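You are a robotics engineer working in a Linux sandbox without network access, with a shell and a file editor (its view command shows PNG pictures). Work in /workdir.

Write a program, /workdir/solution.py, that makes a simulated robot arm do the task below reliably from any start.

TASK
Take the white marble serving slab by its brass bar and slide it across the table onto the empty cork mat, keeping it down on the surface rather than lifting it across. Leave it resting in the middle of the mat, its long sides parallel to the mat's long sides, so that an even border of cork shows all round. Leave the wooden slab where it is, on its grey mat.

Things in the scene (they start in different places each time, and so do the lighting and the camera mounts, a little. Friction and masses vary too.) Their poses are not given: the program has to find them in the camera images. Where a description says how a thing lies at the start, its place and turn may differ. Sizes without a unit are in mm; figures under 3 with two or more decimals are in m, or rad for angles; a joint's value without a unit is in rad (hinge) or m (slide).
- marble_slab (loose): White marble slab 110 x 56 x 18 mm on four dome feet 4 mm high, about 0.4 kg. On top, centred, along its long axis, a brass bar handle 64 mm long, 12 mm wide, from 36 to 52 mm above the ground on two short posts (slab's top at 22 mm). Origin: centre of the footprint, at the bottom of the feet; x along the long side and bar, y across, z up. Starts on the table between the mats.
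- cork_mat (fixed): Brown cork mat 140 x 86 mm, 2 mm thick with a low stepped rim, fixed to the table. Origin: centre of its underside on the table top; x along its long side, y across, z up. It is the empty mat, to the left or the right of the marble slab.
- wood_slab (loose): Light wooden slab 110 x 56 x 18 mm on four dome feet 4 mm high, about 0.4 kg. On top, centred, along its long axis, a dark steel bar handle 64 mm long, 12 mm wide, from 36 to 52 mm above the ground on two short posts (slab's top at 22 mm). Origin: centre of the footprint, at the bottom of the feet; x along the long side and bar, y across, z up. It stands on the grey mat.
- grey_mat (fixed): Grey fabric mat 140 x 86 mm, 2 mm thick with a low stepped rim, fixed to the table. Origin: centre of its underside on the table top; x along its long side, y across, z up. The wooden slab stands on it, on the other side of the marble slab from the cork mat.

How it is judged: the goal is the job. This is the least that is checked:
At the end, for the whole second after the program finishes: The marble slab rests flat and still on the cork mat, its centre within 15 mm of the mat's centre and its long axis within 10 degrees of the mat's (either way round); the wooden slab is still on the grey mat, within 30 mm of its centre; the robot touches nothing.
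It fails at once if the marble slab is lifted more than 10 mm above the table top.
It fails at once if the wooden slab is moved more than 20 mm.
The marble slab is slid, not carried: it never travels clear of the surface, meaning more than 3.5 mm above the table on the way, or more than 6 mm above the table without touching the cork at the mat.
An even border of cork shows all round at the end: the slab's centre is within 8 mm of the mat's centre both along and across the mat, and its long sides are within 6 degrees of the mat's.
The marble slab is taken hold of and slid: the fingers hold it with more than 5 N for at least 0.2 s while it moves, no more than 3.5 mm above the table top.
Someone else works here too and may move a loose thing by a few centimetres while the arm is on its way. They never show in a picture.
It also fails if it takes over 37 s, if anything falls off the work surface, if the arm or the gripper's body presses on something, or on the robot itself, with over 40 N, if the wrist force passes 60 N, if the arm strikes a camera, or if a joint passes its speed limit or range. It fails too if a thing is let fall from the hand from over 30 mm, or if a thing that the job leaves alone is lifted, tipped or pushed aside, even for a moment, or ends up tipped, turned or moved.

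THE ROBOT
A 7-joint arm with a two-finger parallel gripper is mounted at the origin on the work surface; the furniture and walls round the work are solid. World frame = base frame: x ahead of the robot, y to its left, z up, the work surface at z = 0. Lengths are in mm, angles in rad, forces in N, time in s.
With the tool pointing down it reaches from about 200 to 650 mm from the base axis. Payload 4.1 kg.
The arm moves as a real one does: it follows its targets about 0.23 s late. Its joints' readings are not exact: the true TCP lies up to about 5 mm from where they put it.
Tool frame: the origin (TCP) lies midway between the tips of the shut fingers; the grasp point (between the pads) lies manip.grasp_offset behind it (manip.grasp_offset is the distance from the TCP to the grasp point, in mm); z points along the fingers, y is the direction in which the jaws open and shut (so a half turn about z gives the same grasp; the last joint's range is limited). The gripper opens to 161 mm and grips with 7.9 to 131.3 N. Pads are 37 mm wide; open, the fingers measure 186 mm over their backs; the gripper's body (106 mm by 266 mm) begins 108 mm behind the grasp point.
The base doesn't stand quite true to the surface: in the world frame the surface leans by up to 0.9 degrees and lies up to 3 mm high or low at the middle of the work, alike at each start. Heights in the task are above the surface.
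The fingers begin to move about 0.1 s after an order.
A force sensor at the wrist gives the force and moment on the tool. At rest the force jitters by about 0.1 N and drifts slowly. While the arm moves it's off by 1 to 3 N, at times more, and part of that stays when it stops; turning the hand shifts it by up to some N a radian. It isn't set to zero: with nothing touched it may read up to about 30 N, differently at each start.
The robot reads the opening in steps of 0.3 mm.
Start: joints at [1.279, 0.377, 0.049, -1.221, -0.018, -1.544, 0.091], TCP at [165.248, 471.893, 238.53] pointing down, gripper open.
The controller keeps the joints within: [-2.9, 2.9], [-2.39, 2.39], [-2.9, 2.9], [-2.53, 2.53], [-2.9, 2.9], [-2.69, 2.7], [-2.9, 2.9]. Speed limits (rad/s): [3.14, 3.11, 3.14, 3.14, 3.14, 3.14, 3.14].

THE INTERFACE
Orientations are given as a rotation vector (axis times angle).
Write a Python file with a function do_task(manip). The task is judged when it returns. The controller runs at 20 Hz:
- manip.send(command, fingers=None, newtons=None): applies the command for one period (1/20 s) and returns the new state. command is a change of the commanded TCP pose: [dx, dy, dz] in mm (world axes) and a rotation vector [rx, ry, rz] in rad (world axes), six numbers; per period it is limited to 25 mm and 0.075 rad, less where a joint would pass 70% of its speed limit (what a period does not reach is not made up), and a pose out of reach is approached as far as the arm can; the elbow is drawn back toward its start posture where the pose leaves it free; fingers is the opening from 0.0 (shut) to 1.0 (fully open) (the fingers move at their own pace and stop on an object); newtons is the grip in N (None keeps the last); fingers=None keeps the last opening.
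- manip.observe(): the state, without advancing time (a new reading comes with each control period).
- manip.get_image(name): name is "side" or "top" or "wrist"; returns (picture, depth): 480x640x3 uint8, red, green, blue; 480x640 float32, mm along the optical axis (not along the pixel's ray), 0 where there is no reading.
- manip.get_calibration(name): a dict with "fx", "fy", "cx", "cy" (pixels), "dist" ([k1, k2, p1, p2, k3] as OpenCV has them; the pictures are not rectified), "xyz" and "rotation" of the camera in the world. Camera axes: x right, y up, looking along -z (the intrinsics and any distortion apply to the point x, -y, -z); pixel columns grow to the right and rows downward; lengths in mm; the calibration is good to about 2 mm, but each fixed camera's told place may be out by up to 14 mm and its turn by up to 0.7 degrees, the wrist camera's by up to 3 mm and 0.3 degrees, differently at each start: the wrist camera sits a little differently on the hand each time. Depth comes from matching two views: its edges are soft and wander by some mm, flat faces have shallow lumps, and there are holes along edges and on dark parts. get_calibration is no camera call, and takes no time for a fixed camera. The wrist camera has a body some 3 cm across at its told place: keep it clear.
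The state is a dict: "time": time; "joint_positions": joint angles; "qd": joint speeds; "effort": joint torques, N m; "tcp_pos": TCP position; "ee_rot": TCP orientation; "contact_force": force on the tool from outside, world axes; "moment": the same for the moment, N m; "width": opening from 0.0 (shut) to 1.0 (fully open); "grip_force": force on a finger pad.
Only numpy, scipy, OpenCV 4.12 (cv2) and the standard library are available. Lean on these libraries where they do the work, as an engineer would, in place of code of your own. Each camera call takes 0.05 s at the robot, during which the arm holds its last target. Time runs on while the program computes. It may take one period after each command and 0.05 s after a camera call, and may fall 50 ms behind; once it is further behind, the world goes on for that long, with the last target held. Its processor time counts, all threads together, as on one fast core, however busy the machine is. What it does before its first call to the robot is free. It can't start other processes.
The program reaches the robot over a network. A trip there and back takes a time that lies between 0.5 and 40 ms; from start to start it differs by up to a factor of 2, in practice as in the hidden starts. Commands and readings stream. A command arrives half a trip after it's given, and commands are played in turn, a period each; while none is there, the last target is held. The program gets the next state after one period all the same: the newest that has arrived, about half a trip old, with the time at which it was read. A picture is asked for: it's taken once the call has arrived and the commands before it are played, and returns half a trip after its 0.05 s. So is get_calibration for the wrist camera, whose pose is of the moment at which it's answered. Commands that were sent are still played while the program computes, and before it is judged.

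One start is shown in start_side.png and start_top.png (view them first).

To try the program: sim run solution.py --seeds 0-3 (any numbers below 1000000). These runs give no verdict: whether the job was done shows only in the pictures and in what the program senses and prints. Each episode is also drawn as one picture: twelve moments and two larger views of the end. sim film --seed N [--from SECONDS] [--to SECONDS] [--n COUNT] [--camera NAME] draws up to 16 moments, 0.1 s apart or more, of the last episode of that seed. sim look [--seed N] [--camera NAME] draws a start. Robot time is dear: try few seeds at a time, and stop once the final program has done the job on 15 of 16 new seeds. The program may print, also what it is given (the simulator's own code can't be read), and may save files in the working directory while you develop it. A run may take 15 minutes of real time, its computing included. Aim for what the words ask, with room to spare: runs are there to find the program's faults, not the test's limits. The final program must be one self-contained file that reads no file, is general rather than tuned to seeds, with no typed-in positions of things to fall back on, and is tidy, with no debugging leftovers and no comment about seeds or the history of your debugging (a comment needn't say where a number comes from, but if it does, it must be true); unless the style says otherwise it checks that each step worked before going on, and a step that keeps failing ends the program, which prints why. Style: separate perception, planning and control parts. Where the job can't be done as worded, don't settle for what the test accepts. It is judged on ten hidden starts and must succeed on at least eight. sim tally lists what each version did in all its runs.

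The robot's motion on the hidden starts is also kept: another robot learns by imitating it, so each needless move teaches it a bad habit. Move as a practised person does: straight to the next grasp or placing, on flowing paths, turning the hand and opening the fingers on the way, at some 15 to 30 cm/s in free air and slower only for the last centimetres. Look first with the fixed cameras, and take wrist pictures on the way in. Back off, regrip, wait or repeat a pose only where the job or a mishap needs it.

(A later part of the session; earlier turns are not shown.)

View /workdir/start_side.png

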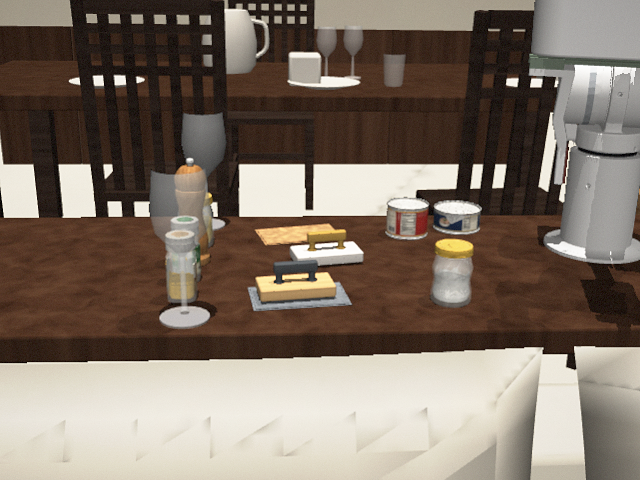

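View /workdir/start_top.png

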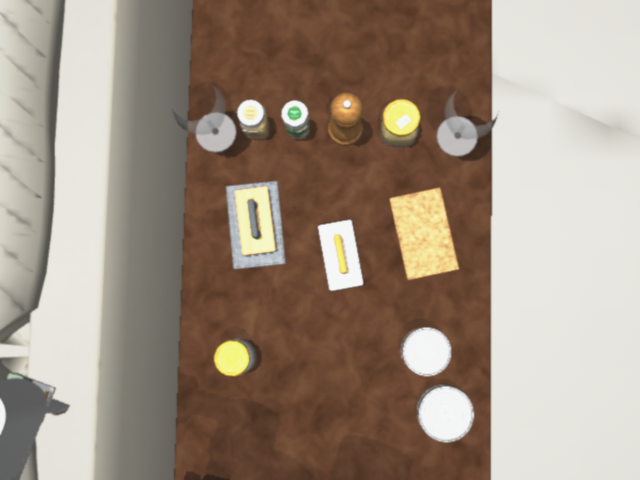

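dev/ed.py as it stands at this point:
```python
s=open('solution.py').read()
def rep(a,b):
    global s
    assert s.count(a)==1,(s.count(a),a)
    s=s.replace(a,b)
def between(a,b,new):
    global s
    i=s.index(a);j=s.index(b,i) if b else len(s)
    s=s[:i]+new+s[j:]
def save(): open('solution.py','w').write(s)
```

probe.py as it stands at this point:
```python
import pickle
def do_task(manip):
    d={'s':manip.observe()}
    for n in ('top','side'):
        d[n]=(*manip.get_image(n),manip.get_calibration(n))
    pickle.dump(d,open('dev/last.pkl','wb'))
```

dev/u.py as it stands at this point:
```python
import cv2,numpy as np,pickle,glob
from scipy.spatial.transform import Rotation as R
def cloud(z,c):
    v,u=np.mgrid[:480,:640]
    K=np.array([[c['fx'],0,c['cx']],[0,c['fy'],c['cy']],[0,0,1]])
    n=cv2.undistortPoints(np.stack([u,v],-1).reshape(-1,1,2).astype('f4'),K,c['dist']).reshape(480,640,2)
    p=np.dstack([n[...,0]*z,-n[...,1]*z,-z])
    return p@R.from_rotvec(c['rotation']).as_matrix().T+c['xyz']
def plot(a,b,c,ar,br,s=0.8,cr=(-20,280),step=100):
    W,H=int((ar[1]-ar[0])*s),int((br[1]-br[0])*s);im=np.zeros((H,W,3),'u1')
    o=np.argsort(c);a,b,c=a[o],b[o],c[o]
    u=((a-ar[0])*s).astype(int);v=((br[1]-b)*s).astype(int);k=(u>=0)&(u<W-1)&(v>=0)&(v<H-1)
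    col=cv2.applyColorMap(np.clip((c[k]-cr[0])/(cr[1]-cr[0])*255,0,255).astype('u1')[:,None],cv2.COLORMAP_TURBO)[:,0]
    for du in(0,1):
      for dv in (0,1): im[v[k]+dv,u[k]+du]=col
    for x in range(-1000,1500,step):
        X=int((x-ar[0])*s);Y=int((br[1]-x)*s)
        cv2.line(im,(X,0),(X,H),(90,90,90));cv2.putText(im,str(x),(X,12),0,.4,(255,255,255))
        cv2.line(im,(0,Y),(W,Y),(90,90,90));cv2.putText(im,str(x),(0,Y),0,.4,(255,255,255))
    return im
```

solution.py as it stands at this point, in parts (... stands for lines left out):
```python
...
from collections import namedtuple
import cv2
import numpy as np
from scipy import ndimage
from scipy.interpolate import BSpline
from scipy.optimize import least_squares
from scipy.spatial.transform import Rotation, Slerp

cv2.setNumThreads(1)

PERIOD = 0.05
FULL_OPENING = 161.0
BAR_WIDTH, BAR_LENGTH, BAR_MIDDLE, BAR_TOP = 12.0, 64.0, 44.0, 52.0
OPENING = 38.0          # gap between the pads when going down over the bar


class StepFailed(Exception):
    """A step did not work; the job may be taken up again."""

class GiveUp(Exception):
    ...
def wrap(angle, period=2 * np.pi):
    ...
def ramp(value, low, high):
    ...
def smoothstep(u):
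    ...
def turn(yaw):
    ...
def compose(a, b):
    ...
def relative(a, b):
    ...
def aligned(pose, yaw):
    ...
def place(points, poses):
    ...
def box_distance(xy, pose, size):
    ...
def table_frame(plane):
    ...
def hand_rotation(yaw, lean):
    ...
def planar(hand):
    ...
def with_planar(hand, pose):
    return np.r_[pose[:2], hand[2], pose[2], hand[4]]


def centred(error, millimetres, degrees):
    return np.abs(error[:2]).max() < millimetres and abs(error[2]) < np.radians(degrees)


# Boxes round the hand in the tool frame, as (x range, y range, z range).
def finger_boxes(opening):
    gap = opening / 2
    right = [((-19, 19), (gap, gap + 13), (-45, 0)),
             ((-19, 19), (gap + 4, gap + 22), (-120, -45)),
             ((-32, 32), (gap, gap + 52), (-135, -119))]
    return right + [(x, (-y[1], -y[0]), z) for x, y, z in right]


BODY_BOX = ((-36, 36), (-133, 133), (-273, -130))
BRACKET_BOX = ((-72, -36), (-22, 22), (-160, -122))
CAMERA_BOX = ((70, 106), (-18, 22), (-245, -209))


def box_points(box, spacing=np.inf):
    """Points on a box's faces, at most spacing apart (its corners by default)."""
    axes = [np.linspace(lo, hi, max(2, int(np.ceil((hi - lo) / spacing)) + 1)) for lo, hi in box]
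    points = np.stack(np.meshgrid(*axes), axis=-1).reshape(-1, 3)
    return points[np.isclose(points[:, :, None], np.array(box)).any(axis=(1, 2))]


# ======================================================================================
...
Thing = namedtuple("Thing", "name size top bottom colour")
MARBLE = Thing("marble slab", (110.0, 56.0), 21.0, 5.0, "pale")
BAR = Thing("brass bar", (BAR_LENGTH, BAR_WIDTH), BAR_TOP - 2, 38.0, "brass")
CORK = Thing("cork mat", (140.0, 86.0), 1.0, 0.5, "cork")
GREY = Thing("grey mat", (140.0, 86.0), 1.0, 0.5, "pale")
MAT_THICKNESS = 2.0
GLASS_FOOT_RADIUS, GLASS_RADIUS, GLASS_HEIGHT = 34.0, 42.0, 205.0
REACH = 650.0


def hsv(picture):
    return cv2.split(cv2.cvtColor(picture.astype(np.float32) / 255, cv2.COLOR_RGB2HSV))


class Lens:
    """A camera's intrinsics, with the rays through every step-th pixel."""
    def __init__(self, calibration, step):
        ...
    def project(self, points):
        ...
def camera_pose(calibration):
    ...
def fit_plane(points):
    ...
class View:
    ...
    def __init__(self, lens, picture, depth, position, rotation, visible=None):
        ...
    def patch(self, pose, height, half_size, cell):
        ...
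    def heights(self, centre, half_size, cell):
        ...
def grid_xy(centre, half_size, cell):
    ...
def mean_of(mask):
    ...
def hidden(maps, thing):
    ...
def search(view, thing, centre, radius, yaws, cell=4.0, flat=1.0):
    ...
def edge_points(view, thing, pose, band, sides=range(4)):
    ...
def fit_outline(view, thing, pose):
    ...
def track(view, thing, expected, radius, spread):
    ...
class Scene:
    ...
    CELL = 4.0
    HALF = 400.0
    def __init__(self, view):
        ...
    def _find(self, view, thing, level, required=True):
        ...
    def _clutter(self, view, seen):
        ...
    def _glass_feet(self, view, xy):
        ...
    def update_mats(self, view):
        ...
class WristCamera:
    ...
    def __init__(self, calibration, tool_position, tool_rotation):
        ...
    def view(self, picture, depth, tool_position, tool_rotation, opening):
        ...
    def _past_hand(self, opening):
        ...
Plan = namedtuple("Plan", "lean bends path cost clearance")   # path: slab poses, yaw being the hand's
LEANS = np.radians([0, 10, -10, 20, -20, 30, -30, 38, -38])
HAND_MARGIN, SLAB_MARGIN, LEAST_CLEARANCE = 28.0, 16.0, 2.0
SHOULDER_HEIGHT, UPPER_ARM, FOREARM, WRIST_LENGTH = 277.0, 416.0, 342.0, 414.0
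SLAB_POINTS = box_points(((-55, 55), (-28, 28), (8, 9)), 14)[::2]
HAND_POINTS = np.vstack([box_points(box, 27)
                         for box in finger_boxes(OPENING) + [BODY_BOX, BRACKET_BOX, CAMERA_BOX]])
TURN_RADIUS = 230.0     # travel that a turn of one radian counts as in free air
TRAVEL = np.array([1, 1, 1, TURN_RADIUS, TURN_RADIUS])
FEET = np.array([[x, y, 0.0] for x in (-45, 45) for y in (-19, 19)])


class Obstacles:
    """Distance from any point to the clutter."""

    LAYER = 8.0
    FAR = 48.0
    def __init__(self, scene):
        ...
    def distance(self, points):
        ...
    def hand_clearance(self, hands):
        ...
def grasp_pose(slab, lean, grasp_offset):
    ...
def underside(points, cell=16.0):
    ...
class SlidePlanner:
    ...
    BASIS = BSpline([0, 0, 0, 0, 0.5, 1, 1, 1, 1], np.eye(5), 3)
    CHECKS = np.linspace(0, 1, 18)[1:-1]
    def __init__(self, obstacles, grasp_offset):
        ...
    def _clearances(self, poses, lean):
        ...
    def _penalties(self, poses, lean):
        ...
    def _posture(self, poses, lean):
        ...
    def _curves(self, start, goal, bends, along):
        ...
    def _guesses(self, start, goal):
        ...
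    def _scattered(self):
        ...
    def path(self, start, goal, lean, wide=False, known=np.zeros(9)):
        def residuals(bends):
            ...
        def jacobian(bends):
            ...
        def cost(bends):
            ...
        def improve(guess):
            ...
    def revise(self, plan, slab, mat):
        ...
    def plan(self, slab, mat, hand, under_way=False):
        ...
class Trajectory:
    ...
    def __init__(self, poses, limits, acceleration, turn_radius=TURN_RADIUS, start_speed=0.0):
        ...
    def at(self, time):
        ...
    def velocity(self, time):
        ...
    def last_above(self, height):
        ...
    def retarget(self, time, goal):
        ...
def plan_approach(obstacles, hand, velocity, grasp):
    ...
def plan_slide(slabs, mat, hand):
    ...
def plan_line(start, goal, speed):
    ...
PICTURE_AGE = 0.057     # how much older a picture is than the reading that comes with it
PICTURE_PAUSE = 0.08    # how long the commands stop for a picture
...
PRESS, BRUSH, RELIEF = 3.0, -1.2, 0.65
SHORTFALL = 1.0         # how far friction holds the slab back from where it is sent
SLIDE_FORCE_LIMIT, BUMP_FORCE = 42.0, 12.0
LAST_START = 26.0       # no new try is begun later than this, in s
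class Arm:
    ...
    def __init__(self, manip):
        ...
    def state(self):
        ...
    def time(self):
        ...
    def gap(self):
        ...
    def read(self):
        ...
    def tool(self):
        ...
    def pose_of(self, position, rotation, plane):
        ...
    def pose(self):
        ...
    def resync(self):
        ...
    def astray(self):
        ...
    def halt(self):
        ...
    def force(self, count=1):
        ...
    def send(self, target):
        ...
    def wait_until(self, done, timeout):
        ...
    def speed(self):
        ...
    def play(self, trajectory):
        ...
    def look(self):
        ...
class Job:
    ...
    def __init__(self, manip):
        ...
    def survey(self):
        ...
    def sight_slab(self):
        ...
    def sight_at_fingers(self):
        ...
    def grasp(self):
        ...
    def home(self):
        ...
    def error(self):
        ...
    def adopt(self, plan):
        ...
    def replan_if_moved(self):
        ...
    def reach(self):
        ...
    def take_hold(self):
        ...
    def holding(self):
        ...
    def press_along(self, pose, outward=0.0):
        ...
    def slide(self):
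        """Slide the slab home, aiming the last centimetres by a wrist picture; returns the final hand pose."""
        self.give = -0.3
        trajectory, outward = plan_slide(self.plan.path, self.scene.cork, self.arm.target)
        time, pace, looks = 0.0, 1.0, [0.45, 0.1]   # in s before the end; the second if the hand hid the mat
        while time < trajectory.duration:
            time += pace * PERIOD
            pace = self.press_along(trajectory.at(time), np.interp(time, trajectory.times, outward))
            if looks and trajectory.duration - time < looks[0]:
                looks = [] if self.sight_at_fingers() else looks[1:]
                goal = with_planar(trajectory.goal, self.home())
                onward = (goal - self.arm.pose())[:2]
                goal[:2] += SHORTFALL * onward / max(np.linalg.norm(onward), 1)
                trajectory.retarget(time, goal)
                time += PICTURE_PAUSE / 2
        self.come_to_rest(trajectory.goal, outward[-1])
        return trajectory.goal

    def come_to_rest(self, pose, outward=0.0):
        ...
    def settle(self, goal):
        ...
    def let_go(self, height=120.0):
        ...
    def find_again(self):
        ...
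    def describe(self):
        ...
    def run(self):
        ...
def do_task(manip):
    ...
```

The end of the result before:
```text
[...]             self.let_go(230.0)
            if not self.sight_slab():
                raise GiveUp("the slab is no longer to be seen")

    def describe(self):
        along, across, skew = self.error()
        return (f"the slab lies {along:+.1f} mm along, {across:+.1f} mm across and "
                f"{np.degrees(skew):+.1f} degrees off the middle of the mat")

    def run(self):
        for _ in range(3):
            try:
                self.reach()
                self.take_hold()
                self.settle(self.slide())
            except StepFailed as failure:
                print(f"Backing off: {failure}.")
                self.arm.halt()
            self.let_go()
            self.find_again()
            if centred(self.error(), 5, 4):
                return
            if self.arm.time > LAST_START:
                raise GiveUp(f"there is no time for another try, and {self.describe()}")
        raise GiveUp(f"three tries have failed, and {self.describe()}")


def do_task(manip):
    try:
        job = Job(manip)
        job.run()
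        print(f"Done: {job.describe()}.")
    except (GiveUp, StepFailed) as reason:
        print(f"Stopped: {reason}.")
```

```bash
cd /workdir; cat > dev/e12.py <<'E'
from ed import *
rep('''# Boxes round the hand in the tool frame, as (x range, y range, z range).
def finger_boxes(opening):
''','''# Boxes round the hand in the tool frame, as (x range, y range, z range).
BODY_BOX = ((-36, 36), (-133, 133), (-273, -130))
BRACKET_BOX = ((-72, -36), (-22, 22), (-160, -122))
CAMERA_BOX = ((70, 106), (-18, 22), (-245, -209))


def finger_boxes(opening):
    """Boxes round the pad, the shank and the carriage of either finger."""
''')
rep('''in right]


BODY_BOX = ((-36, 36), (-133, 133), (-273, -130))
BRACKET_BOX = ((-72, -36), (-22, 22), (-160, -122))
CAMERA_BOX = ((70, 106), (-18, 22), (-245, -209))
''','''in right]
''')
rep("REACH = 650.0\n","")
rep("FULL_OPENING = 161.0\n","REACH = 650.0\nFULL_OPENING = 161.0\n")
rep("TURN_RADIUS, TURN_RADIUS])\nFEET","TURN_RADIUS, TURN_RADIUS])\nFEET")
rep("for y in (-19, 19)])","for y in (-19, 19)])   # roughly, in the slab's frame")
rep("[0.45, 0.1]   # in s before the end; the second if the hand hid the mat","[0.45, 0.1]   # pictures, in s before the end; the second if the mat was hidden")
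save()
E
python3 dev/e12.py; sed -n 335,700p solution.py; sim run solution.py --seeds 2000-2007
```

```text
    def _find(self, view, thing, level, required=True):
        half_kernel = np.hypot(*thing.size) / 2 + 8
        pose, score = search(view, thing, self.centre, self.HALF - half_kernel,
                             np.arange(0, np.pi, np.pi / 24), self.CELL, level)
        fitted = fit_outline(view, thing, pose) if score > 0.5 else None
        pose = pose if fitted is None and score > 0.7 else fitted
        if pose is None and required:
            raise StepFailed(f"the top camera does not show the {thing.name}")
        return pose

    def _clutter(self, view, seen):
        """Height map of all that the slab and the hand must keep away from."""
        xy = grid_xy(self.centre, self.HALF, self.CELL)
        unseen = np.isinf(seen)
        heights = np.where(unseen, ndimage.maximum_filter(seen, 3), seen)
        heights[(heights < 13) | (ndimage.uniform_filter((heights >= 13) * 1.0, 3) < 0.3)] = 0
        table = ndimage.label(ndimage.binary_closing(seen > -20, iterations=4))[0]
        table = ndimage.binary_fill_holes(table == np.bincount(table[table > 0]).argmax())
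        heights[~table] = 13
        heights[ndimage.distance_transform_edt(~table) * self.CELL > 40] = 0
        heights[(box_distance(xy, self.slab, MARBLE.size) < 10) & (heights < 32)] = 0
        heights[(box_distance(xy, self.slab, MARBLE.size) < 0) & (heights < 70)] = 0
        heights[(box_distance(xy, self.cork, CORK.size) < 0) & (heights < 32)] = 0
        if self.grey is not None:
            on_grey = box_distance(xy, self.grey, GREY.size) < 0
            heights[on_grey] = np.maximum(heights[on_grey], 13)
        for foot in self._glass_feet(view, xy):
            heights[np.linalg.norm(xy - foot, axis=-1) < GLASS_RADIUS] = GLASS_HEIGHT
        return heights

    def _glass_feet(self, view, xy):
        """Depth misses most of a wine glass, so it is found by its foot: a flat, pale disc."""
        maps = view.patch(np.r_[self.centre, 0], 3, (self.HALF,) * 2, self.CELL)
        pale = ((maps["pale"] > 0.45) & maps["light"]).astype(np.float32)
        radius = np.linalg.norm(grid_xy(0, GLASS_FOOT_RADIUS + 10, self.CELL), axis=-1) - GLASS_FOOT_RADIUS
        disc, ring = mean_of(radius < -1), mean_of((radius > 2) & (radius < 10))
        score = cv2.filter2D(pale, -1, disc - 0.6 * ring)
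        peaks = (score > 0.62) & (score == ndimage.maximum_filter(score, 15))
        return xy[peaks & (cv2.filter2D(maps["level"] * pale, -1, disc) > 0.25)]

    def update_mats(self, view):
        """Bring the map into the robot's frame by the cork mat or, until that is seen, the grey one.

        Returns whether the cork mat was seen.
        """
        for thing, mapped in self.mapped.items():
            pose = None if mapped is None else track(view, thing, mapped + np.r_[self.offset, 0], 30, 0)
            if pose is None:
                continue
            change = np.r_[pose[:2] - mapped[:2] - self.offset, 0]
            self.offset = self.offset + change[:2]
            self.slab, self.cork = self.slab + change, self.cork + change
            if thing is CORK:
                self.cork, self.mapped = pose, {CORK: mapped}
            return thing is CORK
        return False


class WristCamera:
    """Turns a wrist picture and the tool's pose at that moment into a View."""

    def __init__(self, calibration, tool_position, tool_rotation):
        self.lens = Lens(calibration, 8)
        position, rotation = camera_pose(calibration)
        self.position = tool_rotation.inv().apply(position - tool_position)
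        self.rotation = tool_rotation.inv() * rotation

    def view(self, picture, depth, tool_position, tool_rotation, opening):
        return View(self.lens, picture, depth, tool_position + tool_rotation.apply(self.position),
                    tool_rotation * self.rotation, self._past_hand(opening))

    def _past_hand(self, opening):
        visible = np.ones((480, 640), np.uint8)
        held_bar = [((-32, 32), (-8, 8), (-135, 0))] if opening < BAR_WIDTH + 4 else []
        for box in finger_boxes(opening) + held_bar:
            corners = self.rotation.inv().apply(box_points(box) - self.position)
            hull = cv2.convexHull(self.lens.project(corners).astype(np.int32))
            cv2.fillConvexPoly(visible, hull, 0)
            cv2.polylines(visible, [hull], True, 0, 7)
        body_edge = self.rotation.inv().apply([[BODY_BOX[0][1], 0, BODY_BOX[2][1]]] - self.position)
        visible[int(self.lens.project(body_edge)[0, 1]):] = 0
        return visible


# ======================================================================================
# Planning
# ======================================================================================

Plan = namedtuple("Plan", "lean bends path cost clearance")   # path: slab poses, yaw being the hand's
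LEANS = np.radians([0, 10, -10, 20, -20, 30, -30, 38, -38])
HAND_MARGIN, SLAB_MARGIN, LEAST_CLEARANCE = 28.0, 16.0, 2.0
SHOULDER_HEIGHT, UPPER_ARM, FOREARM, WRIST_LENGTH = 277.0, 416.0, 342.0, 414.0
SLAB_POINTS = box_points(((-55, 55), (-28, 28), (8, 9)), 14)[::2]
HAND_POINTS = np.vstack([box_points(box, 27)
                         for box in finger_boxes(OPENING) + [BODY_BOX, BRACKET_BOX, CAMERA_BOX]])
TURN_RADIUS = 230.0     # travel that a turn of one radian counts as in free air
TRAVEL = np.array([1, 1, 1, TURN_RADIUS, TURN_RADIUS])
FEET = np.array([[x, y, 0.0] for x in (-45, 45) for y in (-19, 19)])   # roughly, in the slab's frame


class Obstacles:
    """Distance from any point to the clutter."""

    LAYER = 8.0
    FAR = 48.0

    def __init__(self, scene):
        self.scene = scene
        self.corner = scene.centre - scene.HALF
        layers = []
        for level in np.arange(0, scene.heights.max() + self.FAR + self.LAYER, self.LAYER):
            solid = (scene.heights > max(level - self.LAYER / 2, 0)).astype(np.uint8)
            outside, inside = (cv2.distanceTransform(m, cv2.DIST_L2, 5) for m in (1 - solid, solid))
            signed = np.where(solid, 0.5 - inside, np.minimum(outside, 99) - 0.5) * scene.CELL
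            layers.append(np.minimum(signed, self.FAR))
        self.field = np.array(layers, np.float32)
        squared = np.maximum(self.field, 0) ** 2
        for up in range(1, int(self.FAR / self.LAYER)):
            self.field[up:] = np.minimum(self.field[up:], np.sqrt(squared[:-up] + (up * self.LAYER) ** 2))

    def distance(self, points):
        cells = (points[..., :2] - self.corner - self.scene.offset) / self.scene.CELL
        index = [points[..., 2] / self.LAYER, cells[..., 1], cells[..., 0]]
        return ndimage.map_coordinates(self.field, index, order=1, mode="nearest")

    def hand_clearance(self, hands):
        """Least distance of the hand at each of the hand poses."""
        euler = np.c_[hands[:, 3:5], np.full(len(hands), np.pi)]
        axes = Rotation.from_euler("ZYX", euler).as_matrix()
        return self.distance(HAND_POINTS @ axes.transpose(0, 2, 1) + hands[:, None, :3]).min(axis=1)


def grasp_pose(slab, lean, grasp_offset):
    """Hand pose with the pads on the bar; a leaning hand holds nearer the end that it leans toward."""
    along, _, down = hand_rotation(0, lean).apply([0, 0, grasp_offset])
    x, y, yaw = compose(slab, np.array([along + 22 * np.sin(lean), 0, 0]))
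    return np.array([x, y, BAR_MIDDLE + 1 + down + 10 * abs(np.sin(lean)), yaw, lean])


def underside(points, cell=16.0):
    """The lowest of the points over each cell: all that can meet things standing on the table."""
    points = points[np.argsort(points[:, 2])]
    return points[np.unique(np.round(points[:, :2] / cell), axis=0, return_index=True)[1]]


class SlidePlanner:
    """Chooses the grasp and a smooth path along which both the slab and the hand keep clear."""

    BASIS = BSpline([0, 0, 0, 0, 0.5, 1, 1, 1, 1], np.eye(5), 3)
    CHECKS = np.linspace(0, 1, 18)[1:-1]

    def __init__(self, obstacles, grasp_offset):
        self.obstacles = obstacles
        self.hands, self.wrists = {}, {}
        for lean in LEANS:
            origin = grasp_pose(np.zeros(3), lean, grasp_offset)[:3]
            axes = hand_rotation(0, lean)
            self.hands[lean] = underside(axes.apply(HAND_POINTS) + origin)
            self.wrists[lean] = axes.apply([[0, 0, -WRIST_LENGTH]]) + origin

    def _clearances(self, poses, lean):
        return (self.obstacles.distance(place(self.hands[lean], poses)).min(axis=1),
                self.obstacles.distance(place(SLAB_POINTS, poses)).min(axis=1))

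    def _penalties(self, poses, lean):
        """Per pose, residuals for nearing the clutter or the ends of the arm's reach and turn."""
        hand, slab = self._clearances(poses, lean)
        span, bend, last_joint = self._posture(poses, lean)
        twist = np.maximum(np.abs(poses[:, 2] - np.arctan2(poses[:, 1], poses[:, 0])), np.abs(last_joint))
        return np.maximum(0, np.c_[HAND_MARGIN - hand, 4 * (12 - hand), SLAB_MARGIN - slab, 5 * (7 - slab),
                                   span - 705, (290 - span) / 2, 100 * (0.45 - bend), 150 * (twist - 2.45)])

    def _posture(self, poses, lean):
        """With the elbow up: distance from shoulder to wrist, the wrist's bend and the last joint's angle."""
        x, y, z = (place(self.wrists[lean], poses)[:, 0] - [0, 0, SHOULDER_HEIGHT]).T
        span = np.sqrt(x ** 2 + y ** 2 + z ** 2)
        at_wrist = np.arccos(np.clip((span ** 2 + FOREARM ** 2 - UPPER_ARM ** 2) / (2 * span * FOREARM), -1, 1))
        pitch, heading = np.arccos(z / span) + at_wrist, np.arctan2(y, x) - poses[:, 2]
        forearm = np.c_[np.sin(pitch) * np.cos(heading), np.sin(pitch) * np.sin(heading), np.cos(pitch)]
        forearm = forearm @ hand_rotation(0, lean).as_matrix()
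        return span, np.arccos(np.clip(forearm[:, 2], -1, 1)), np.arctan2(-forearm[:, 1], forearm[:, 0])

    def _curves(self, start, goal, bends, along):
        """Splines off the straight line by bends: three control points of (x, y, 100 yaw) each."""
        offsets = self.BASIS(along)[:, 1:4] @ (bends.reshape(-1, 3, 3) / [1, 1, 100])
        return start + along[:, None] * (goal - start) + offsets

    def _guesses(self, start, goal):
        """Bends that swing to either side, early or late, with the turn made early or late."""
        ahead = (goal - start)[:2] / max(np.linalg.norm((goal - start)[:2]), 1)
        return np.array([np.outer(shape, np.r_[turn(np.pi / 2) @ ahead * far, 0]).ravel()
                         + np.outer([0.8, 1, 0.8], [0, 0, early]).ravel()
                         for far in (0, 40, -40, 90, -90, 150, -150, 220, -220)
                         for shape in ([0.7, 1, 0.7], [1, 0.7, 0.2], [0.2, 0.7, 1]) for early in (0, 50, -50)])

    def _scattered(self):
        """Many far wider bends, for when the way leads right round something."""
        random = np.random.default_rng(0)
        common, own = random.normal(size=(500, 1, 3)), random.normal(size=(500, 3, 3))
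        return ((common + 0.6 * own) * [100, 100, 45]).reshape(-1, 9)

    def path(self, start, goal, lean, wide=False, known=np.zeros(9)):
        def residuals(bends):
            poses = self._curves(start, goal, bends, self.CHECKS)
            penalties = self._penalties(poses.reshape(-1, 3), lean).reshape(len(poses), -1)
            kinks = np.diff(bends.reshape(-1, 3, 3), axis=1, prepend=0, append=0).reshape(len(poses), -1)
            return np.c_[0.06 * kinks, 0.45 * penalties]

        def jacobian(bends):
            return (residuals(bends + 3 * np.eye(9)) - residuals(bends - 3 * np.eye(9))).T / 6

        def cost(bends):
            return np.sum(residuals(bends) ** 2, axis=1)

        def improve(guess):
            return guess + least_squares(lambda step: residuals(guess + step)[0], np.zeros(9),
                                         lambda step: jacobian(guess + step), x_scale=30, ftol=0.02, max_nfev=14).x

        bends = np.zeros(9)
        if cost(bends) > 10:
            guesses = np.vstack([known, self._scattered() if wide else self._guesses(start, goal)])
            bends = min(map(improve, guesses[np.argsort(cost(guesses))[:4 if wide else 1]]), key=cost)
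        poses = self._curves(start, goal, bends, np.linspace(0, 1, 81))[0]
        hand, slab = self._clearances(poses[::2], lean)
        # The slab's start and goal are given, however near they lie to other things.
        slab_gain = slab.min() - min(slab[0] - 5, slab[-1] - 5, 0)
        return Plan(lean, bends, poses, cost(bends)[0], min(hand.min(), slab_gain))

    def revise(self, plan, slab, mat):
        """A plan with the same grasp and turn as plan, for the things' newer poses."""
        return self.path(aligned(slab, plan.path[0, 2]), aligned(mat, plan.path[-1, 2]), plan.lean,
                         known=plan.bends)

    def plan(self, slab, mat, hand, under_way=False):
        """The cheapest way to take the slab and slide it home; a hand under way is loath to turn anew."""
        reluctance = 15 if under_way else 1
        options = []
        for lean in LEANS:
            for start_yaw in aligned(slab, 0)[2] + np.array([0, -np.pi, np.pi]):
                start = np.r_[slab[:2], start_yaw]
                nearest = aligned(mat, start_yaw)
                further = nearest - [0, 0, np.copysign(np.pi, nearest[2] - start_yaw)]
                for goal in (nearest, further):
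                    effort = (reluctance * (25 * abs(start_yaw - hand[3]) + 40 * abs(lean - hand[4]))
                              + 15 * abs(goal[2]) + 90 * (goal[2] - start_yaw) ** 2 + 220 * abs(lean)
                              + np.sum(self._penalties(np.array([start, goal]), lean) ** 2))
                    options.append((effort, start, goal, lean))
        options.sort(key=lambda option: option[0])
        best = None
        for wide, count in ((False, 10), (True, 6)):
            for effort, start, goal, lean in options[:count]:
                if best is not None and effort >= best.cost:
                    break
                plan = self.path(start, goal, lean, wide)
                if plan.clearance > LEAST_CLEARANCE and (best is None or plan.cost + effort < best.cost):
                    best = plan._replace(cost=plan.cost + effort)
            if best is not None and best.clearance > 7:
                break
        if best is None:
            raise GiveUp("there is no way to slide the slab onto the mat without touching other things")
        return best


class Trajectory:
    """Hand poses in time, as fast as the speed limits allow, with corrections blended in."""

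    def __init__(self, poses, limits, acceleration, turn_radius=TURN_RADIUS, start_speed=0.0):
        self.poses = poses
        steps = np.linalg.norm(np.diff(poses, axis=0) * [1, 1, 1, turn_radius, TURN_RADIUS], axis=1) + 1e-6
        speed = np.r_[start_speed, np.broadcast_to(limits, len(poses))[1:-1], 0.0]
        for i, step in enumerate(steps):
            speed[i + 1] = min(speed[i + 1], np.sqrt(speed[i] ** 2 + 2 * acceleration * step))
        for i, step in reversed(list(enumerate(steps))):
            speed[i] = min(speed[i], np.sqrt(speed[i + 1] ** 2 + 2 * acceleration * step))
        self.times = np.r_[0, np.cumsum(2 * steps / (speed[:-1] + speed[1:]))]
        self.duration = self.times[-1]
        self.goal = poses[-1].copy()
        self.shifts = []

    def at(self, time):
        pose = np.array([np.interp(time, self.times, column) for column in self.poses.T])
        return pose + sum(shift * smoothstep((time - begin) / span) for begin, span, shift in self.shifts)

    def velocity(self, time):
        return (self.at(time) - self.at(time - PERIOD)) / PERIOD

    def last_above(self, height):
        """When the hand comes down through height for the last time."""
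        return self.times[np.flatnonzero(self.poses[:, 2] > height)[-1]]

    def retarget(self, time, goal):
        span = np.clip(self.duration - time - 0.5, 0.3, 0.7)
        self.shifts.append((time, span, goal - self.goal))
        self.goal = goal
        self.duration = max(self.duration, time + span)


def plan_approach(obstacles, hand, velocity, grasp):
    """One sweep from the hand's pose and velocity that ends straight down over the bar."""
    away = np.linalg.norm((grasp - hand)[:2])
    wanted = min(40.0, obstacles.hand_clearance(np.array([hand, grasp])).min() - 2)
    lowest = np.clip(0.5 * (hand[2] + grasp[2]) + 0.1 * away, grasp[2] + 65, 180)
    lead = hand + 0.15 * velocity
    lead[2] = max(lead[2], min(hand[2], BAR_TOP + 30))
    for height in np.arange(lowest, 340, 25):
        cruise = np.r_[0.3 * lead[:2] + 0.7 * grasp[:2], max(height, 0.5 * (height + lead[2])), grasp[3:]]
        control = [hand, lead, cruise] + [np.r_[grasp[:2], z, grasp[3:]]
                                          for z in (height, grasp[2] + 45, grasp[2] + 20, grasp[2])]
        if height > lowest or hand[2] < BAR_TOP + 30:
            control.insert(2, np.r_[lead[:2], max(height, lead[2]), lead[3:]])
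        knots = np.r_[0, 0, 0, np.linspace(0, 1, len(control) - 2), 1, 1, 1]
        poses = BSpline(knots, np.array(control), 3)(np.linspace(0, 1, 150))
        if obstacles.hand_clearance(poses[::4]).min() >= wanted:
            limits = np.interp(np.linalg.norm(poses[:, :3] - grasp[:3], axis=1), [15, 70, 200], [70, 150, 270])
            speed = np.linalg.norm(velocity * TRAVEL)
            return Trajectory(poses, limits, 550, start_speed=speed)
    raise GiveUp("there is no clear way down to the bar")


def plan_slide(slabs, mat, hand):
    """The hand's motion that moves the slab along its path and up the mat's rim.

    Also gives, for each pose, how much (0 to 1) the slab is being pushed away from the base.
    """
    hold = relative(slabs[0], planar(hand))
    x, y, yaw = np.array([compose(slab, hold) for slab in slabs]).T
    heading = np.arctan2(np.gradient(y), np.gradient(x))
    outward = ramp(np.cos(heading - np.arctan2(y, x)), 0.1, 0.6)
    to_rim = box_distance(place(FEET, slabs)[..., :2], mat, CORK.size).min(axis=1)
    rise = MAT_THICKNESS * ramp(to_rim - 4 * outward, -1, -11)
    resting = MAT_THICKNESS * ramp(to_rim[0], 0, -6)
    poses = np.c_[x, y, hand[2] + np.maximum(rise - resting, 0), yaw, np.full(len(x), hand[4])]
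    limits = (1 - outward) * np.interp(to_rim, [0, 35], [90, 150]) + outward * 75
    return Trajectory(poses, limits, 320 - 100 * outward[0], turn_radius=75), outward


def plan_line(start, goal, speed):
    return Trajectory(np.linspace(start, goal, 40), speed, 550)


# ======================================================================================
# Control
# ======================================================================================

PICTURE_AGE = 0.057     # how much older a picture is than the reading that comes with it
PICTURE_PAUSE = 0.08    # how long the commands stop for a picture
# The slab is kept down with PRESS while it slides. But friction on a slab pushed away from the base bends
# the arm down, which adds friction and wedges it; there the hand rides RELIEF higher and bears part of
# the slab's weight (BRUSH), so that the feet only brush the surface.
PRESS, BRUSH, RELIEF = 3.0, -1.2, 0.65
SHORTFALL = 1.0         # how far friction holds the slab back from where it is sent
SLIDE_FORCE_LIMIT, BUMP_FORCE = 42.0, 12.0
LAST_START = 26.0       # no new try is begun later than this, in s


class Arm:
    """Sends table-frame hand poses to the robot and keeps its recent readings."""

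    def __init__(self, manip):
        self.manip = manip
        self.states = [manip.observe()]
        self.plane = np.zeros(3)            # the table plane in use, which eases toward seen_plane
        self.seen_plane = np.zeros(3)
        self.camera = WristCamera(manip.get_calibration("wrist"), *self.tool())
        self.opening, self.grip = OPENING, 30.0
        self.target = np.zeros(5)
seed 2000: ran (9.88 s, 0.09 s of it while the program computed)
  peaks (forces smoothed over 0.04 s; joint_speed as a share of its limit): {'wrist_N': 7.69, 'joint_speed': 0.2}; upsets: ['marble_slab was moved 18 mm at 2.3 s']
  printed:
    Plan: lean the hand 0 degrees, turn the slab 4 degrees, clearance 26 mm.
    The slab lies 18 mm from where it was seen before.
    Plan: lean the hand 0 degrees, turn the slab 3 degrees, clearance 21 mm.
    Done: the slab lies +0.1 mm along, -1.6 mm across and +0.5 degrees off the middle of the mat.
seed 2001: ran (10.75 s, 0.05 s of it while the program computed)
  peaks (forces smoothed over 0.04 s; joint_speed as a share of its limit): {'wrist_N': 9.19, 'joint_speed': 0.33}
  printed:
    Plan: lean the hand -10 degrees, turn the slab -85 degrees, clearance 14 mm.
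    Done: the slab lies -0.9 mm along, -1.8 mm across and -0.4 degrees off the middle of the mat.
seed 2002: ran (10.07 s, 0.24 s of it while the program computed)
  peaks (forces smoothed over 0.04 s; joint_speed as a share of its limit): {'wrist_N': 9.69, 'joint_speed': 0.17}
  printed:
    Plan: lean the hand -20 degrees, turn the slab -9 degrees, clearance 16 mm.
    Done: the slab lies +0.0 mm along, +0.1 mm across and +0.4 degrees off the middle of the mat.
seed 2003: ran (10.02 s, 0.13 s of it while the program computed)
  peaks (forces smoothed over 0.04 s; joint_speed as a share of its limit): {'wrist_N': 8.71, 'joint_speed': 0.22}
  printed:
    Plan: lean the hand -10 degrees, turn the slab -45 degrees, clearance 21 mm.
    Done: the slab lies +0.2 mm along, -0.1 mm across and +0.6 degrees off the middle of the mat.
seed 2004: ran (10.64 s, 0.36 s of it while the program computed)
  peaks (forces smoothed over 0.04 s; joint_speed as a share of its limit): {'wrist_N': 12.99, 'joint_speed': 0.39}; upsets: ['marble_slab was moved 35 mm at 1.7 s']
  printed:
    Plan: lean the hand 0 degrees, turn the slab -90 degrees, clearance 16 mm.
    The slab lies 36 mm from where it was seen before.
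    Plan: lean the hand -20 degrees, turn the slab -90 degrees, clearance 15 mm.
    Done: the slab lies +1.0 mm along, -1.2 mm across and +0.1 degrees off the middle of the mat.
seed 2005: ran (11.32 s, 0.13 s of it while the program computed)
  peaks (forces smoothed over 0.04 s; joint_speed as a share of its limit): {'wrist_N': 10.83, 'joint_speed': 0.18}; upsets: ['marble_slab was moved 27 mm at 2.9 s']
  printed:
    Plan: lean the hand 0 degrees, turn the slab 49 degrees, clearance 33 mm.
    The slab lies 27 mm from where it was seen before.
    Plan: lean the hand 0 degrees, turn the slab 49 degrees, clearance 33 mm.
    Done: the slab lies +1.8 mm along, +1.2 mm across and +0.3 degrees off the middle of the mat.
seed 2006: ran (3.99 s, 2.58 s of it while the program computed)
  peaks (forces smoothed over 0.04 s; joint_speed as a share of its limit): {'wrist_N': 0.05, 'joint_speed': 0.0}
  printed:
    Stopped: there is no way to slide the slab onto the mat without touching other things.
seed 2007: ran (10.83 s, 0.11 s of it while the program computed)
  peaks (forces smoothed over 0.04 s; joint_speed as a share of its limit): {'wrist_N': 9.73, 'joint_speed': 0.16}; upsets: ['marble_slab was moved 34 mm at 2.1 s']
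  printed:
    Plan: lean the hand 0 degrees, turn the slab 17 degrees, clearance 27 mm.
    The slab lies 34 mm from where it was seen before.
    Plan: lean the hand 0 degrees, turn the slab 17 degrees, clearance 27 mm.
    Done: the slab lies +0.6 mm along, -0.6 mm across and +0.6 degrees off the middle of the mat.
seed 2000 drawn, picture: /workdir/pics/film_69_2000.png
seed 2001 drawn, picture: /workdir/pics/film_69_2001.png
seed 2002 drawn, picture: /workdir/pics/film_69_2002.png
seed 2003 drawn, picture: /workdir/pics/film_69_2003.png
seed 2004 drawn, picture: /workdir/pics/film_69_2004.png
seed 2005 drawn, picture: /workdir/pics/film_69_2005.png
seed 2007 drawn, picture: /workdir/pics/film_69_2007.png
8 run
```

```bash
cd /workdir; sim run probe.py --seeds 2006 >/dev/null; mv dev/last.pkl dev/d/s2006.pkl; cat > dev/w.py <<'E'
import sys,time;sys.path.insert(0,'.')
from u import *
import solution as S
np.set_printoptions(precision=1,suppress=True)
d=pickle.load(open(f'dev/d/s{sys.argv[1]}.pkl','rb'));im,z,c=d['top']
v=S.View(S.Lens(c,2),im,z,*S.camera_pose(c));sc=S.Scene(v);ob=S.Obstacles(sc);pl=S.SlidePlanner(ob,11.5)
print(sc.slab,sc.cork)
for l in sorted(S.LEANS):
    P=np.array([S.aligned(sc.slab,0),S.aligned(sc.cork,0)]);print(np.degrees(l).round(),*pl._clearances(P,l),*pl._posture(P,l))
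H=cv2.applyColorMap(np.clip(sc.heights*1.2,0,255).astype('u1'),cv2.COLORMAP_TURBO);H=cv2.resize(H,None,fx=5,fy=5,interpolation=0)
px=lambda q:np.round(((q[...,:2]-sc.centre+400)/4+.5)*5).astype('i4')
rect=lambda pose,s:px(S.place(np.array([[1,1,0],[1,-1,0],[-1,-1,0],[-1,1,0]])*[s[0]/2,s[1]/2,0],pose)[0])
for q,s in((sc.cork,S.CORK.size),(sc.slab,S.MARBLE.size)): cv2.polylines(H,[rect(q,s)],True,(255,255,255))
cv2.imwrite('dev/a.png',np.hstack([H[::-1][:960],np.vstack([im,d['side'][0]])[...,::-1]]))
E
python3 dev/w.py 2006
```

View /workdir/dev/a.png

```text
[636.3  -7.1   2.2] [513.8 233.2  -0.1]
-38.0 [-14.4   5. ] [ 9.1 41.8] [539.6 368.7] [0.9 0.5] [1.9 2.1]
-30.0 [-8.5 21.7] [ 9.1 41.8] [556.9 409.6] [0.9 0.5] [1.7 1.5]
-20.0 [-19.8  42.6] [ 9.1 41.8] [585.3 466.8] [1.  0.6] [1.4 0.9]
-10.0 [-27.1  31.8] [ 9.1 41.8] [619.8 527.6] [1.1 0.8] [1.1 0.6]
0.0 [-26.1   9.1] [ 9.1 41.8] [658.7 589.4] [1.3 1.1] [1.  0.5]
10.0 [-25.9  -5.7] [ 9.1 41.8] [701.1 651.5] [1.5 1.4] [0.9 0.4]
20.0 [-24.5  -7.6] [ 9.1 41.8] [744.4 711.2] [1.8 1.7] [0.8 0.4]
30.0 [-4.6 -4.2] [ 9.1 41.8] [787.  767.2] [2.1 2.2] [0.9 0.5]
38.0 [  7.8 -30.2] [ 9.1 41.8] [819.7 808.8] [2.2 2.3] [0.9 0.5]
```

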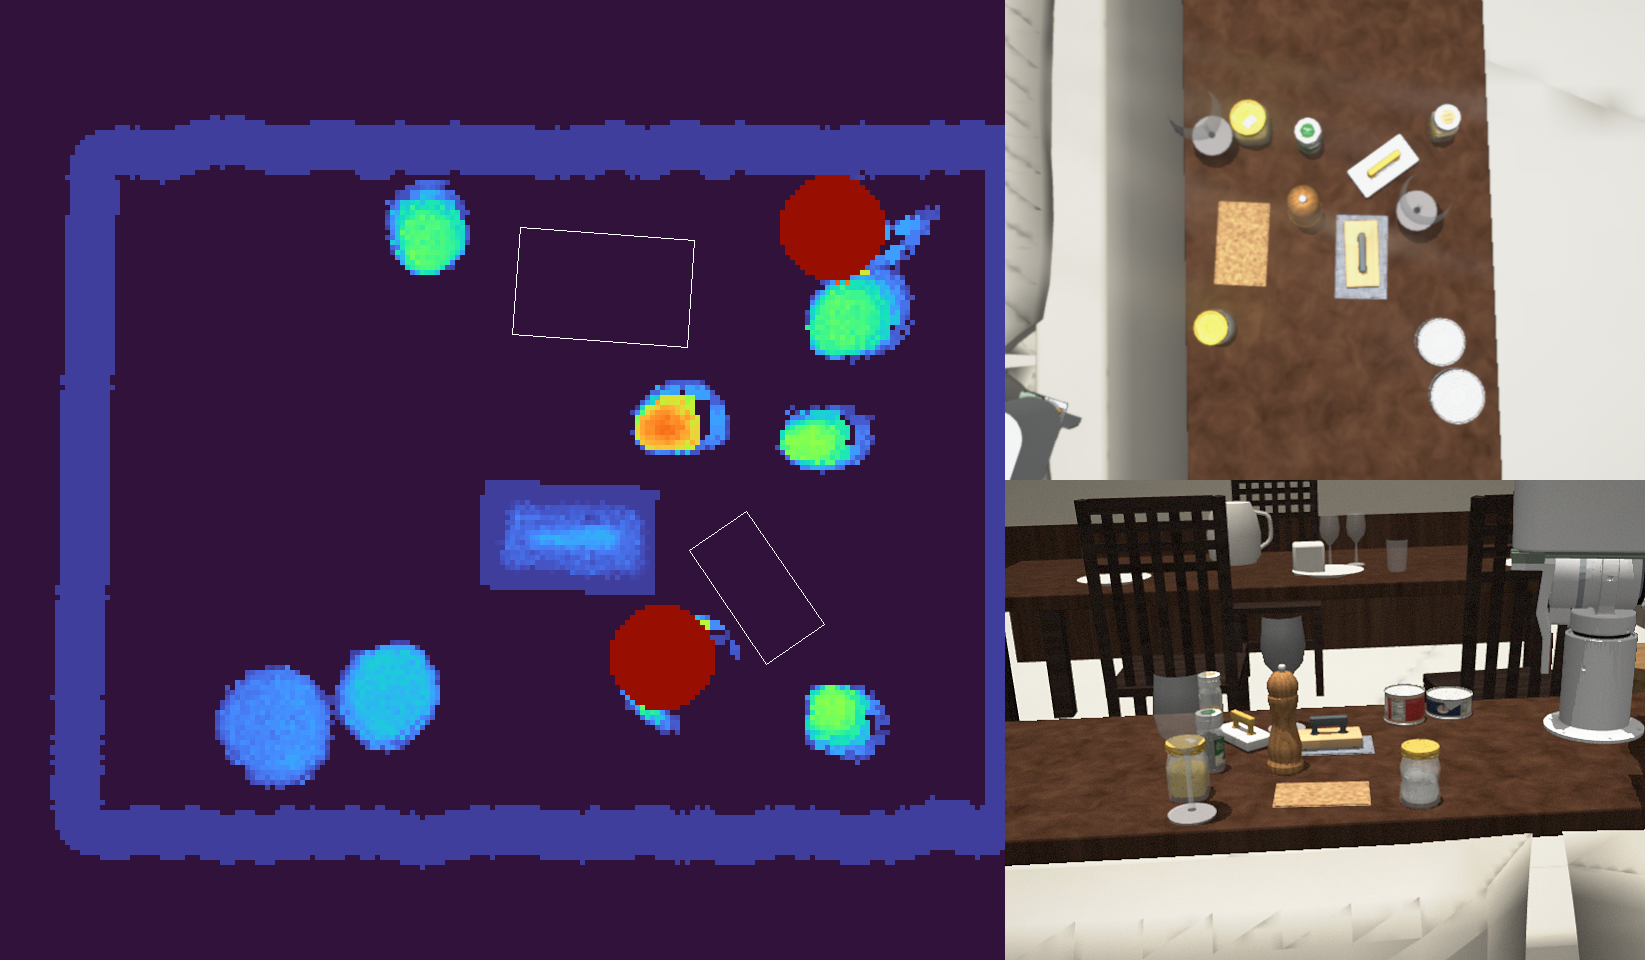

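```bash
cd /workdir; sim run solution.py --seeds 2008-2015; python3 -c "
import cv2,glob,numpy as np
f=sorted([x for x in glob.glob('pics/film_*_20??.png')],key=lambda s:s[-8:])
a=[]
for x in f:
    m=cv2.imread(x)[675:,:600][60:380,130:470].copy();cv2.putText(m,x[-8:-4],(5,22),0,.7,(255,255,255),2);a.append(m)
while len(a)%5:a.append(a[0]*0)
cv2.imwrite('dev/a.png',np.vstack([np.hstack(a[i:i+5]) for i in range(0,len(a),5)]))"
```

View /workdir/dev/a.png

```text
seed 2008: ran (12.16 s, 0.17 s of it while the program computed)
  peaks (forces smoothed over 0.04 s; joint_speed as a share of its limit): {'wrist_N': 8.5, 'joint_speed': 0.41}
  printed:
    Plan: lean the hand -10 degrees, turn the slab -156 degrees, clearance 8 mm.
    Done: the slab lies +0.8 mm along, -0.3 mm across and +0.2 degrees off the middle of the mat.
seed 2009: ran (9.92 s, 0.08 s of it while the program computed)
  peaks (forces smoothed over 0.04 s; joint_speed as a share of its limit): {'wrist_N': 10.74, 'joint_speed': 0.16}; upsets: ['marble_slab was moved 31 mm at 2.5 s']
  printed:
    Plan: lean the hand 0 degrees, turn the slab 32 degrees, clearance 29 mm.
    The slab lies 31 mm from where it was seen before.
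    Plan: lean the hand 0 degrees, turn the slab 32 degrees, clearance 41 mm.
    Done: the slab lies -0.0 mm along, +0.7 mm across and +0.9 degrees off the middle of the mat.
seed 2010: ran (10.15 s, 0.11 s of it while the program computed)
  peaks (forces smoothed over 0.04 s; joint_speed as a share of its limit): {'wrist_N': 9.61, 'joint_speed': 0.34}
  printed:
    Plan: lean the hand -10 degrees, turn the slab -65 degrees, clearance 35 mm.
    Backing off: the slab is not seen at the fingers.
    Done: the slab lies +0.8 mm along, +1.1 mm across and -0.3 degrees off the middle of the mat.
seed 2011: ran (9.55 s, 0.1 s of it while the program computed)
  peaks (forces smoothed over 0.04 s; joint_speed as a share of its limit): {'wrist_N': 12.08, 'joint_speed': 0.16}; upsets: ['marble_slab was moved 30 mm at 2.2 s']
  printed:
    Plan: lean the hand 0 degrees, turn the slab -31 degrees, clearance 24 mm.
    The slab lies 30 mm from where it was seen before.
    Plan: lean the hand 0 degrees, turn the slab -31 degrees, clearance 15 mm.
    Done: the slab lies +1.0 mm along, -1.4 mm across and +0.2 degrees off the middle of the mat.
seed 2012: ran (15.77 s, 2.0 s of it while the program computed)
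  peaks (forces smoothed over 0.04 s; joint_speed as a share of its limit): {'wrist_N': 18.67, 'joint_speed': 0.23}
  printed:
    Plan: lean the hand -30 degrees, turn the slab 37 degrees, clearance 2 mm.
    Done: the slab lies +1.7 mm along, -0.2 mm across and -0.9 degrees off the middle of the mat.
seed 2013: ran (9.34 s, 0.11 s of it while the program computed)
  peaks (forces smoothed over 0.04 s; joint_speed as a share of its limit): {'wrist_N': 12.48, 'joint_speed': 0.21}; upsets: ['marble_slab was moved 24 mm at 2.2 s']
  printed:
    Plan: lean the hand 0 degrees, turn the slab -8 degrees, clearance 22 mm.
    The slab lies 24 mm from where it was seen before.
    Plan: lean the hand 0 degrees, turn the slab -8 degrees, clearance 13 mm.
    Done: the slab lies +0.6 mm along, +1.2 mm across and +0.5 degrees off the middle of the mat.
seed 2014: ran (10.05 s, 0.32 s of it while the program computed)
  peaks (forces smoothed over 0.04 s; joint_speed as a share of its limit): {'wrist_N': 7.78, 'joint_speed': 0.16}; upsets: ['marble_slab was moved 28 mm at 2.7 s']
  printed:
    Plan: lean the hand -10 degrees, turn the slab 28 degrees, clearance 23 mm.
    The slab lies 28 mm from where it was seen before.
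    Plan: lean the hand -10 degrees, turn the slab 28 degrees, clearance 23 mm.
    Done: the slab lies -0.3 mm along, +0.2 mm across and -0.4 degrees off the middle of the mat.
seed 2015: ran (6.77 s, 2.94 s of it while the program computed)
  peaks (forces smoothed over 0.04 s; joint_speed as a share of its limit): {'wrist_N': 3.08, 'joint_speed': 0.21}; upsets: ['marble_slab was moved 31 mm at 3.2 s']
  printed:
    Plan: lean the hand -10 degrees, turn the slab -48 degrees, clearance 4 mm.
    The slab lies 33 mm from where it was seen before.
    Stopped: there is no way to slide the slab onto the mat without touching other things.
seed 2008 drawn, picture: /workdir/pics/film_78_2008.png
seed 2009 drawn, picture: /workdir/pics/film_78_2009.png
seed 2010 drawn, picture: /workdir/pics/film_78_2010.png
seed 2011 drawn, picture: /workdir/pics/film_78_2011.png
seed 2012 drawn, picture: /workdir/pics/film_78_2012.png
seed 2013 drawn, picture: /workdir/pics/film_78_2013.png
seed 2014 drawn, picture: /workdir/pics/film_78_2014.png
seed 2015 drawn, picture: /workdir/pics/film_78_2015.png
8 run
```

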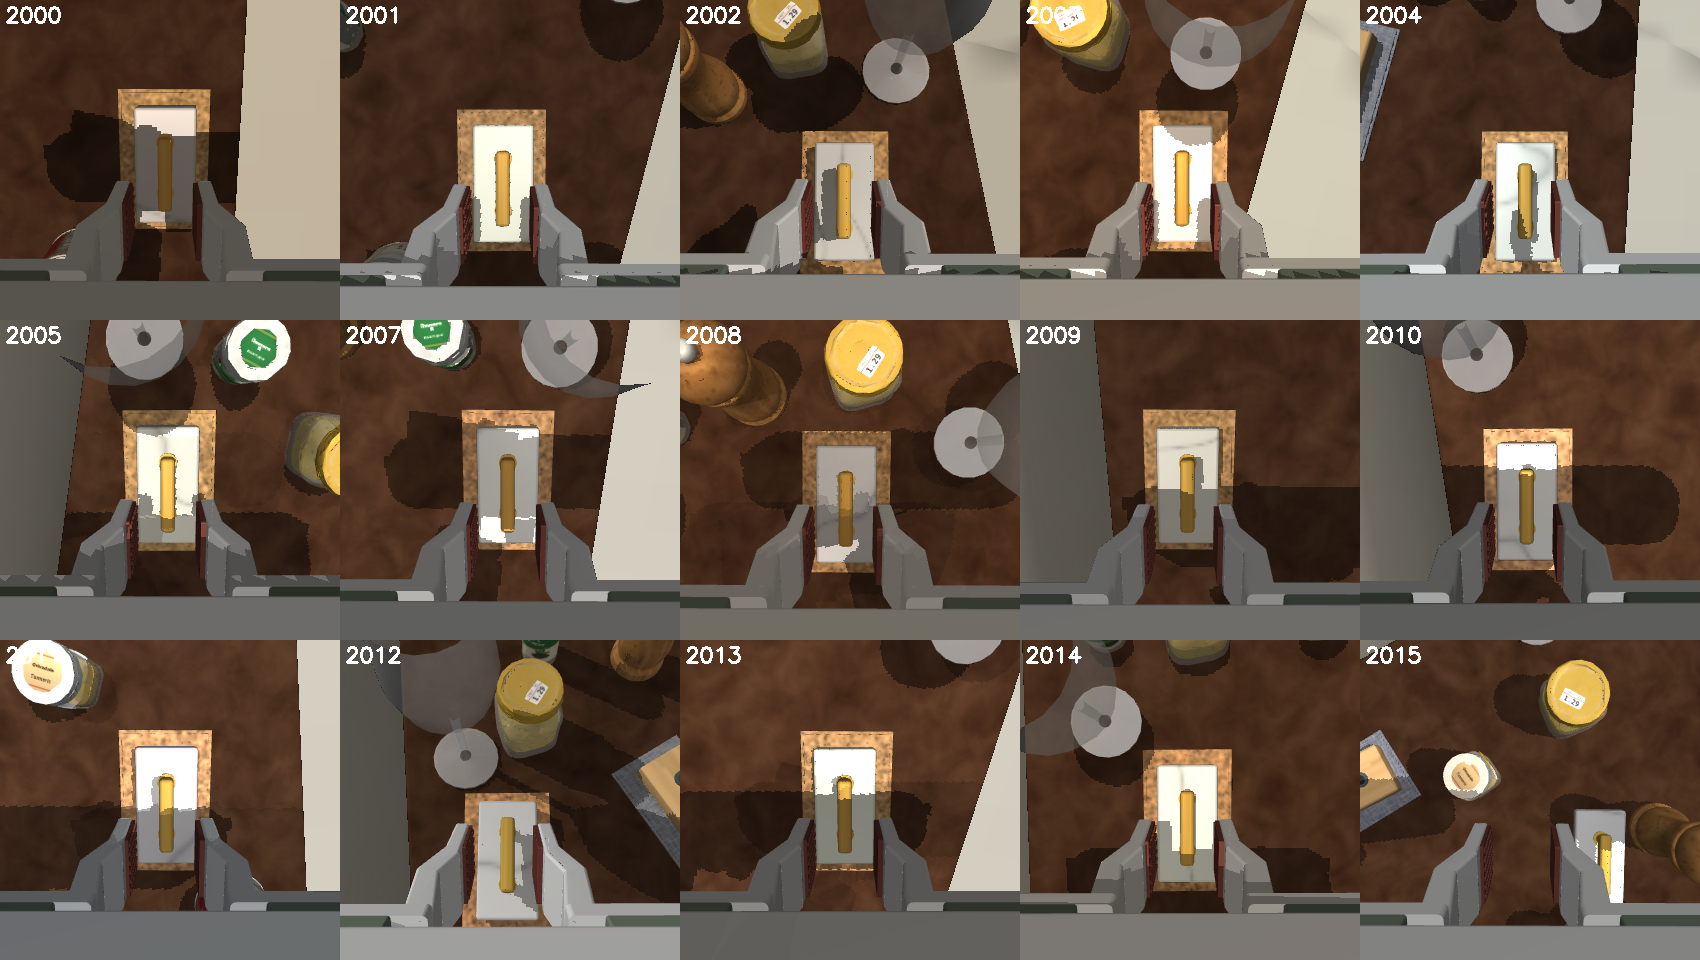

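```bash
cd /workdir; for s in 2015 2012 2008; do sim run probe.py --seeds $s >/dev/null; mv dev/last.pkl dev/d/s$s.pkl; python3 dev/w.py $s; cp dev/a.png dev/w$s.png; done; python3 -c "
import cv2,numpy as np
cv2.imwrite('dev/a.png',np.vstack([np.hstack([cv2.resize(m[100:860,250:1005],(640,640)),cv2.resize(m[40:440,1125:1525],(640,640))]) for m in [cv2.imread(f'dev/w{s}.png') for s in (2015,2012,2008)]]))"; (cat solution.py; echo VERBOSE=0; cat dev/dbg_tail.py) > dbg.py; sim run dbg.py --seeds 2010 | grep -v "^    v "; python3 dev/v.py >/dev/null 2>&1 && true
```

```text
[612.6  35.9   1.1] [434.  -73.1   0.2]
-38.0 [-28.6  41.2] [33.6 40.9] [534.2 242. ] [1.  0.5] [-2.  -2.5]
-30.0 [-30.2  44.9] [33.6 40.9] [547.8 285.5] [0.9 0.4] [-1.8 -1.8]
-20.0 [-8.9 47.9] [33.6 40.9] [571.7 345.7] [1.  0.5] [-1.5 -1. ]
-10.0 [ 4.1 48. ] [33.6 40.9] [601.9 408.6] [1.1 0.7] [-1.2 -0.6]
0.0 [ 1. 48.] [33.6 40.9] [636.9 471.9] [1.2 0.9] [-1.  -0.4]
10.0 [ 3.1 48. ] [33.6 40.9] [676.  535.2] [1.4 1.2] [-0.9 -0.3]
20.0 [ 4.8 48. ] [33.6 40.9] [716.5 595.6] [1.6 1.4] [-0.8 -0.3]
30.0 [ 0.7 30.9] [33.6 40.9] [756.8 652.3] [2.  1.7] [-0.9 -0.3]
38.0 [-11.5   8.3] [33.6 40.9] [788.1 694.3] [2.1 1.9] [-0.9 -0.3]
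[561.9 -59.2   2.4] [449.5 228.    3. ]
-38.0 [32.7  5.8] [19.5 12.2] [402.  330.3] [0.6 0.6] [2.1 2.2]
-30.0 [17.3 21.8] [19.5 12.2] [434.5 365.9] [0.6 0.5] [1.6 1.7]
-20.0 [ 6.8 39.7] [19.5 12.2] [482.2 417.6] [0.7 0.6] [1.1 1.1]
-10.0 [ 1.2 47.9] [19.5 12.2] [535.  473.9] [0.9 0.8] [0.8 0.8]
0.0 [-0.5 31.3] [19.5 12.2] [590.2 532.1] [1.1 1. ] [0.7 0.6]
10.0 [3.2 5.9] [19.5 12.2] [646.8 591.3] [1.4 1.3] [0.6 0.5]
20.0 [-22.8 -19.3] [19.5 12.2] [702.  648.6] [1.7 1.5] [0.5 0.4]
30.0 [-33.5 -28.2] [19.5 12.2] [754.5 702.8] [2.1 1.8] [0.6 0.4]
38.0 [-32.9 -36. ] [19.5 12.2] [793.8 743.2] [2.3 2.1] [0.6 0.4]
[552.6  91.7   2.5] [563.5  -7.1   2.9]
-38.0 [-35.5  39. ] [17.9 33.3] [441.3 328.4] [0.8 0.3] [2.1 2.3]
-30.0 [-37.1  39.2] [17.9 33.3] [463.3 380.6] [0.7 0.3] [1.8 1.1]
-20.0 [-36.6  31.4] [17.9 33.3] [498.5 449.4] [0.8 0.5] [1.4 0.5]
-10.0 [-37.1   7.6] [17.9 33.3] [540.  519.4] [0.9 0.8] [1.  0.3]
0.0 [-13.7 -14.5] [17.9 33.3] [585.5 588.7] [1.1 1.1] [0.8 0.2]
10.0 [  9.9 -31.2] [17.9 33.3] [634.  656.7] [1.3 1.4] [0.7 0.2]
20.0 [ 25.4 -31.3] [17.9 33.3] [682.6 721.1] [1.6 1.8] [0.6 0.2]
30.0 [ -1.6 -31.2] [17.9 33.3] [729.7 780.9] [1.9 2.2] [0.6 0.2]
38.0 [-22.3 -31.6] [17.9 33.3] [765.5 824.9] [2.2 2.3] [0.8 0.2]
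seed 2010: ran (10.15 s, 0.11 s of it while the program computed)
  peaks (forces smoothed over 0.04 s; joint_speed as a share of its limit): {'wrist_N': 9.61, 'joint_speed': 0.34}
  printed:
    Plan: lean the hand -10 degrees, turn the slab -65 degrees, clearance 35 mm.
    Backing off: the slab is not seen at the fingers.
    Done: the slab lies +0.8 mm along, +1.1 mm across and -0.3 degrees off the middle of the mat.
    [(200, 'CM'), (150, 'CM'), (100, 'CM'), (38, 'CM'), (37, 'CM'), (37, 'Cm'), (117, 'CM')]
    w [0. 0. 0. 0. 0. 0. 0. 0. 0.] gap 11.9 dz [ 0.  -0.  -0.1 -0.1 -0.1 -0.2 -0.1 -0.   0.8  1.5  1.6  1.5  1.5]
    fz [-1 -1 -1  0  0  1  2  2  2  2  2  2  2  2  1  2  1  2  1  1  1  1 -1 -1 -1 -1 -1  0  0  1  2  3  3  4  3  3  3  3  1  2  2  4  4  5  5  4  4  4  6  7  6] give -1.4 -0.3 q [ 0.99  0.56 -0.42 -1.7   0.13 -0.8   0.69]
seed 2010 drawn, picture: /workdir/pics/film_82_2010.png
1 run
```

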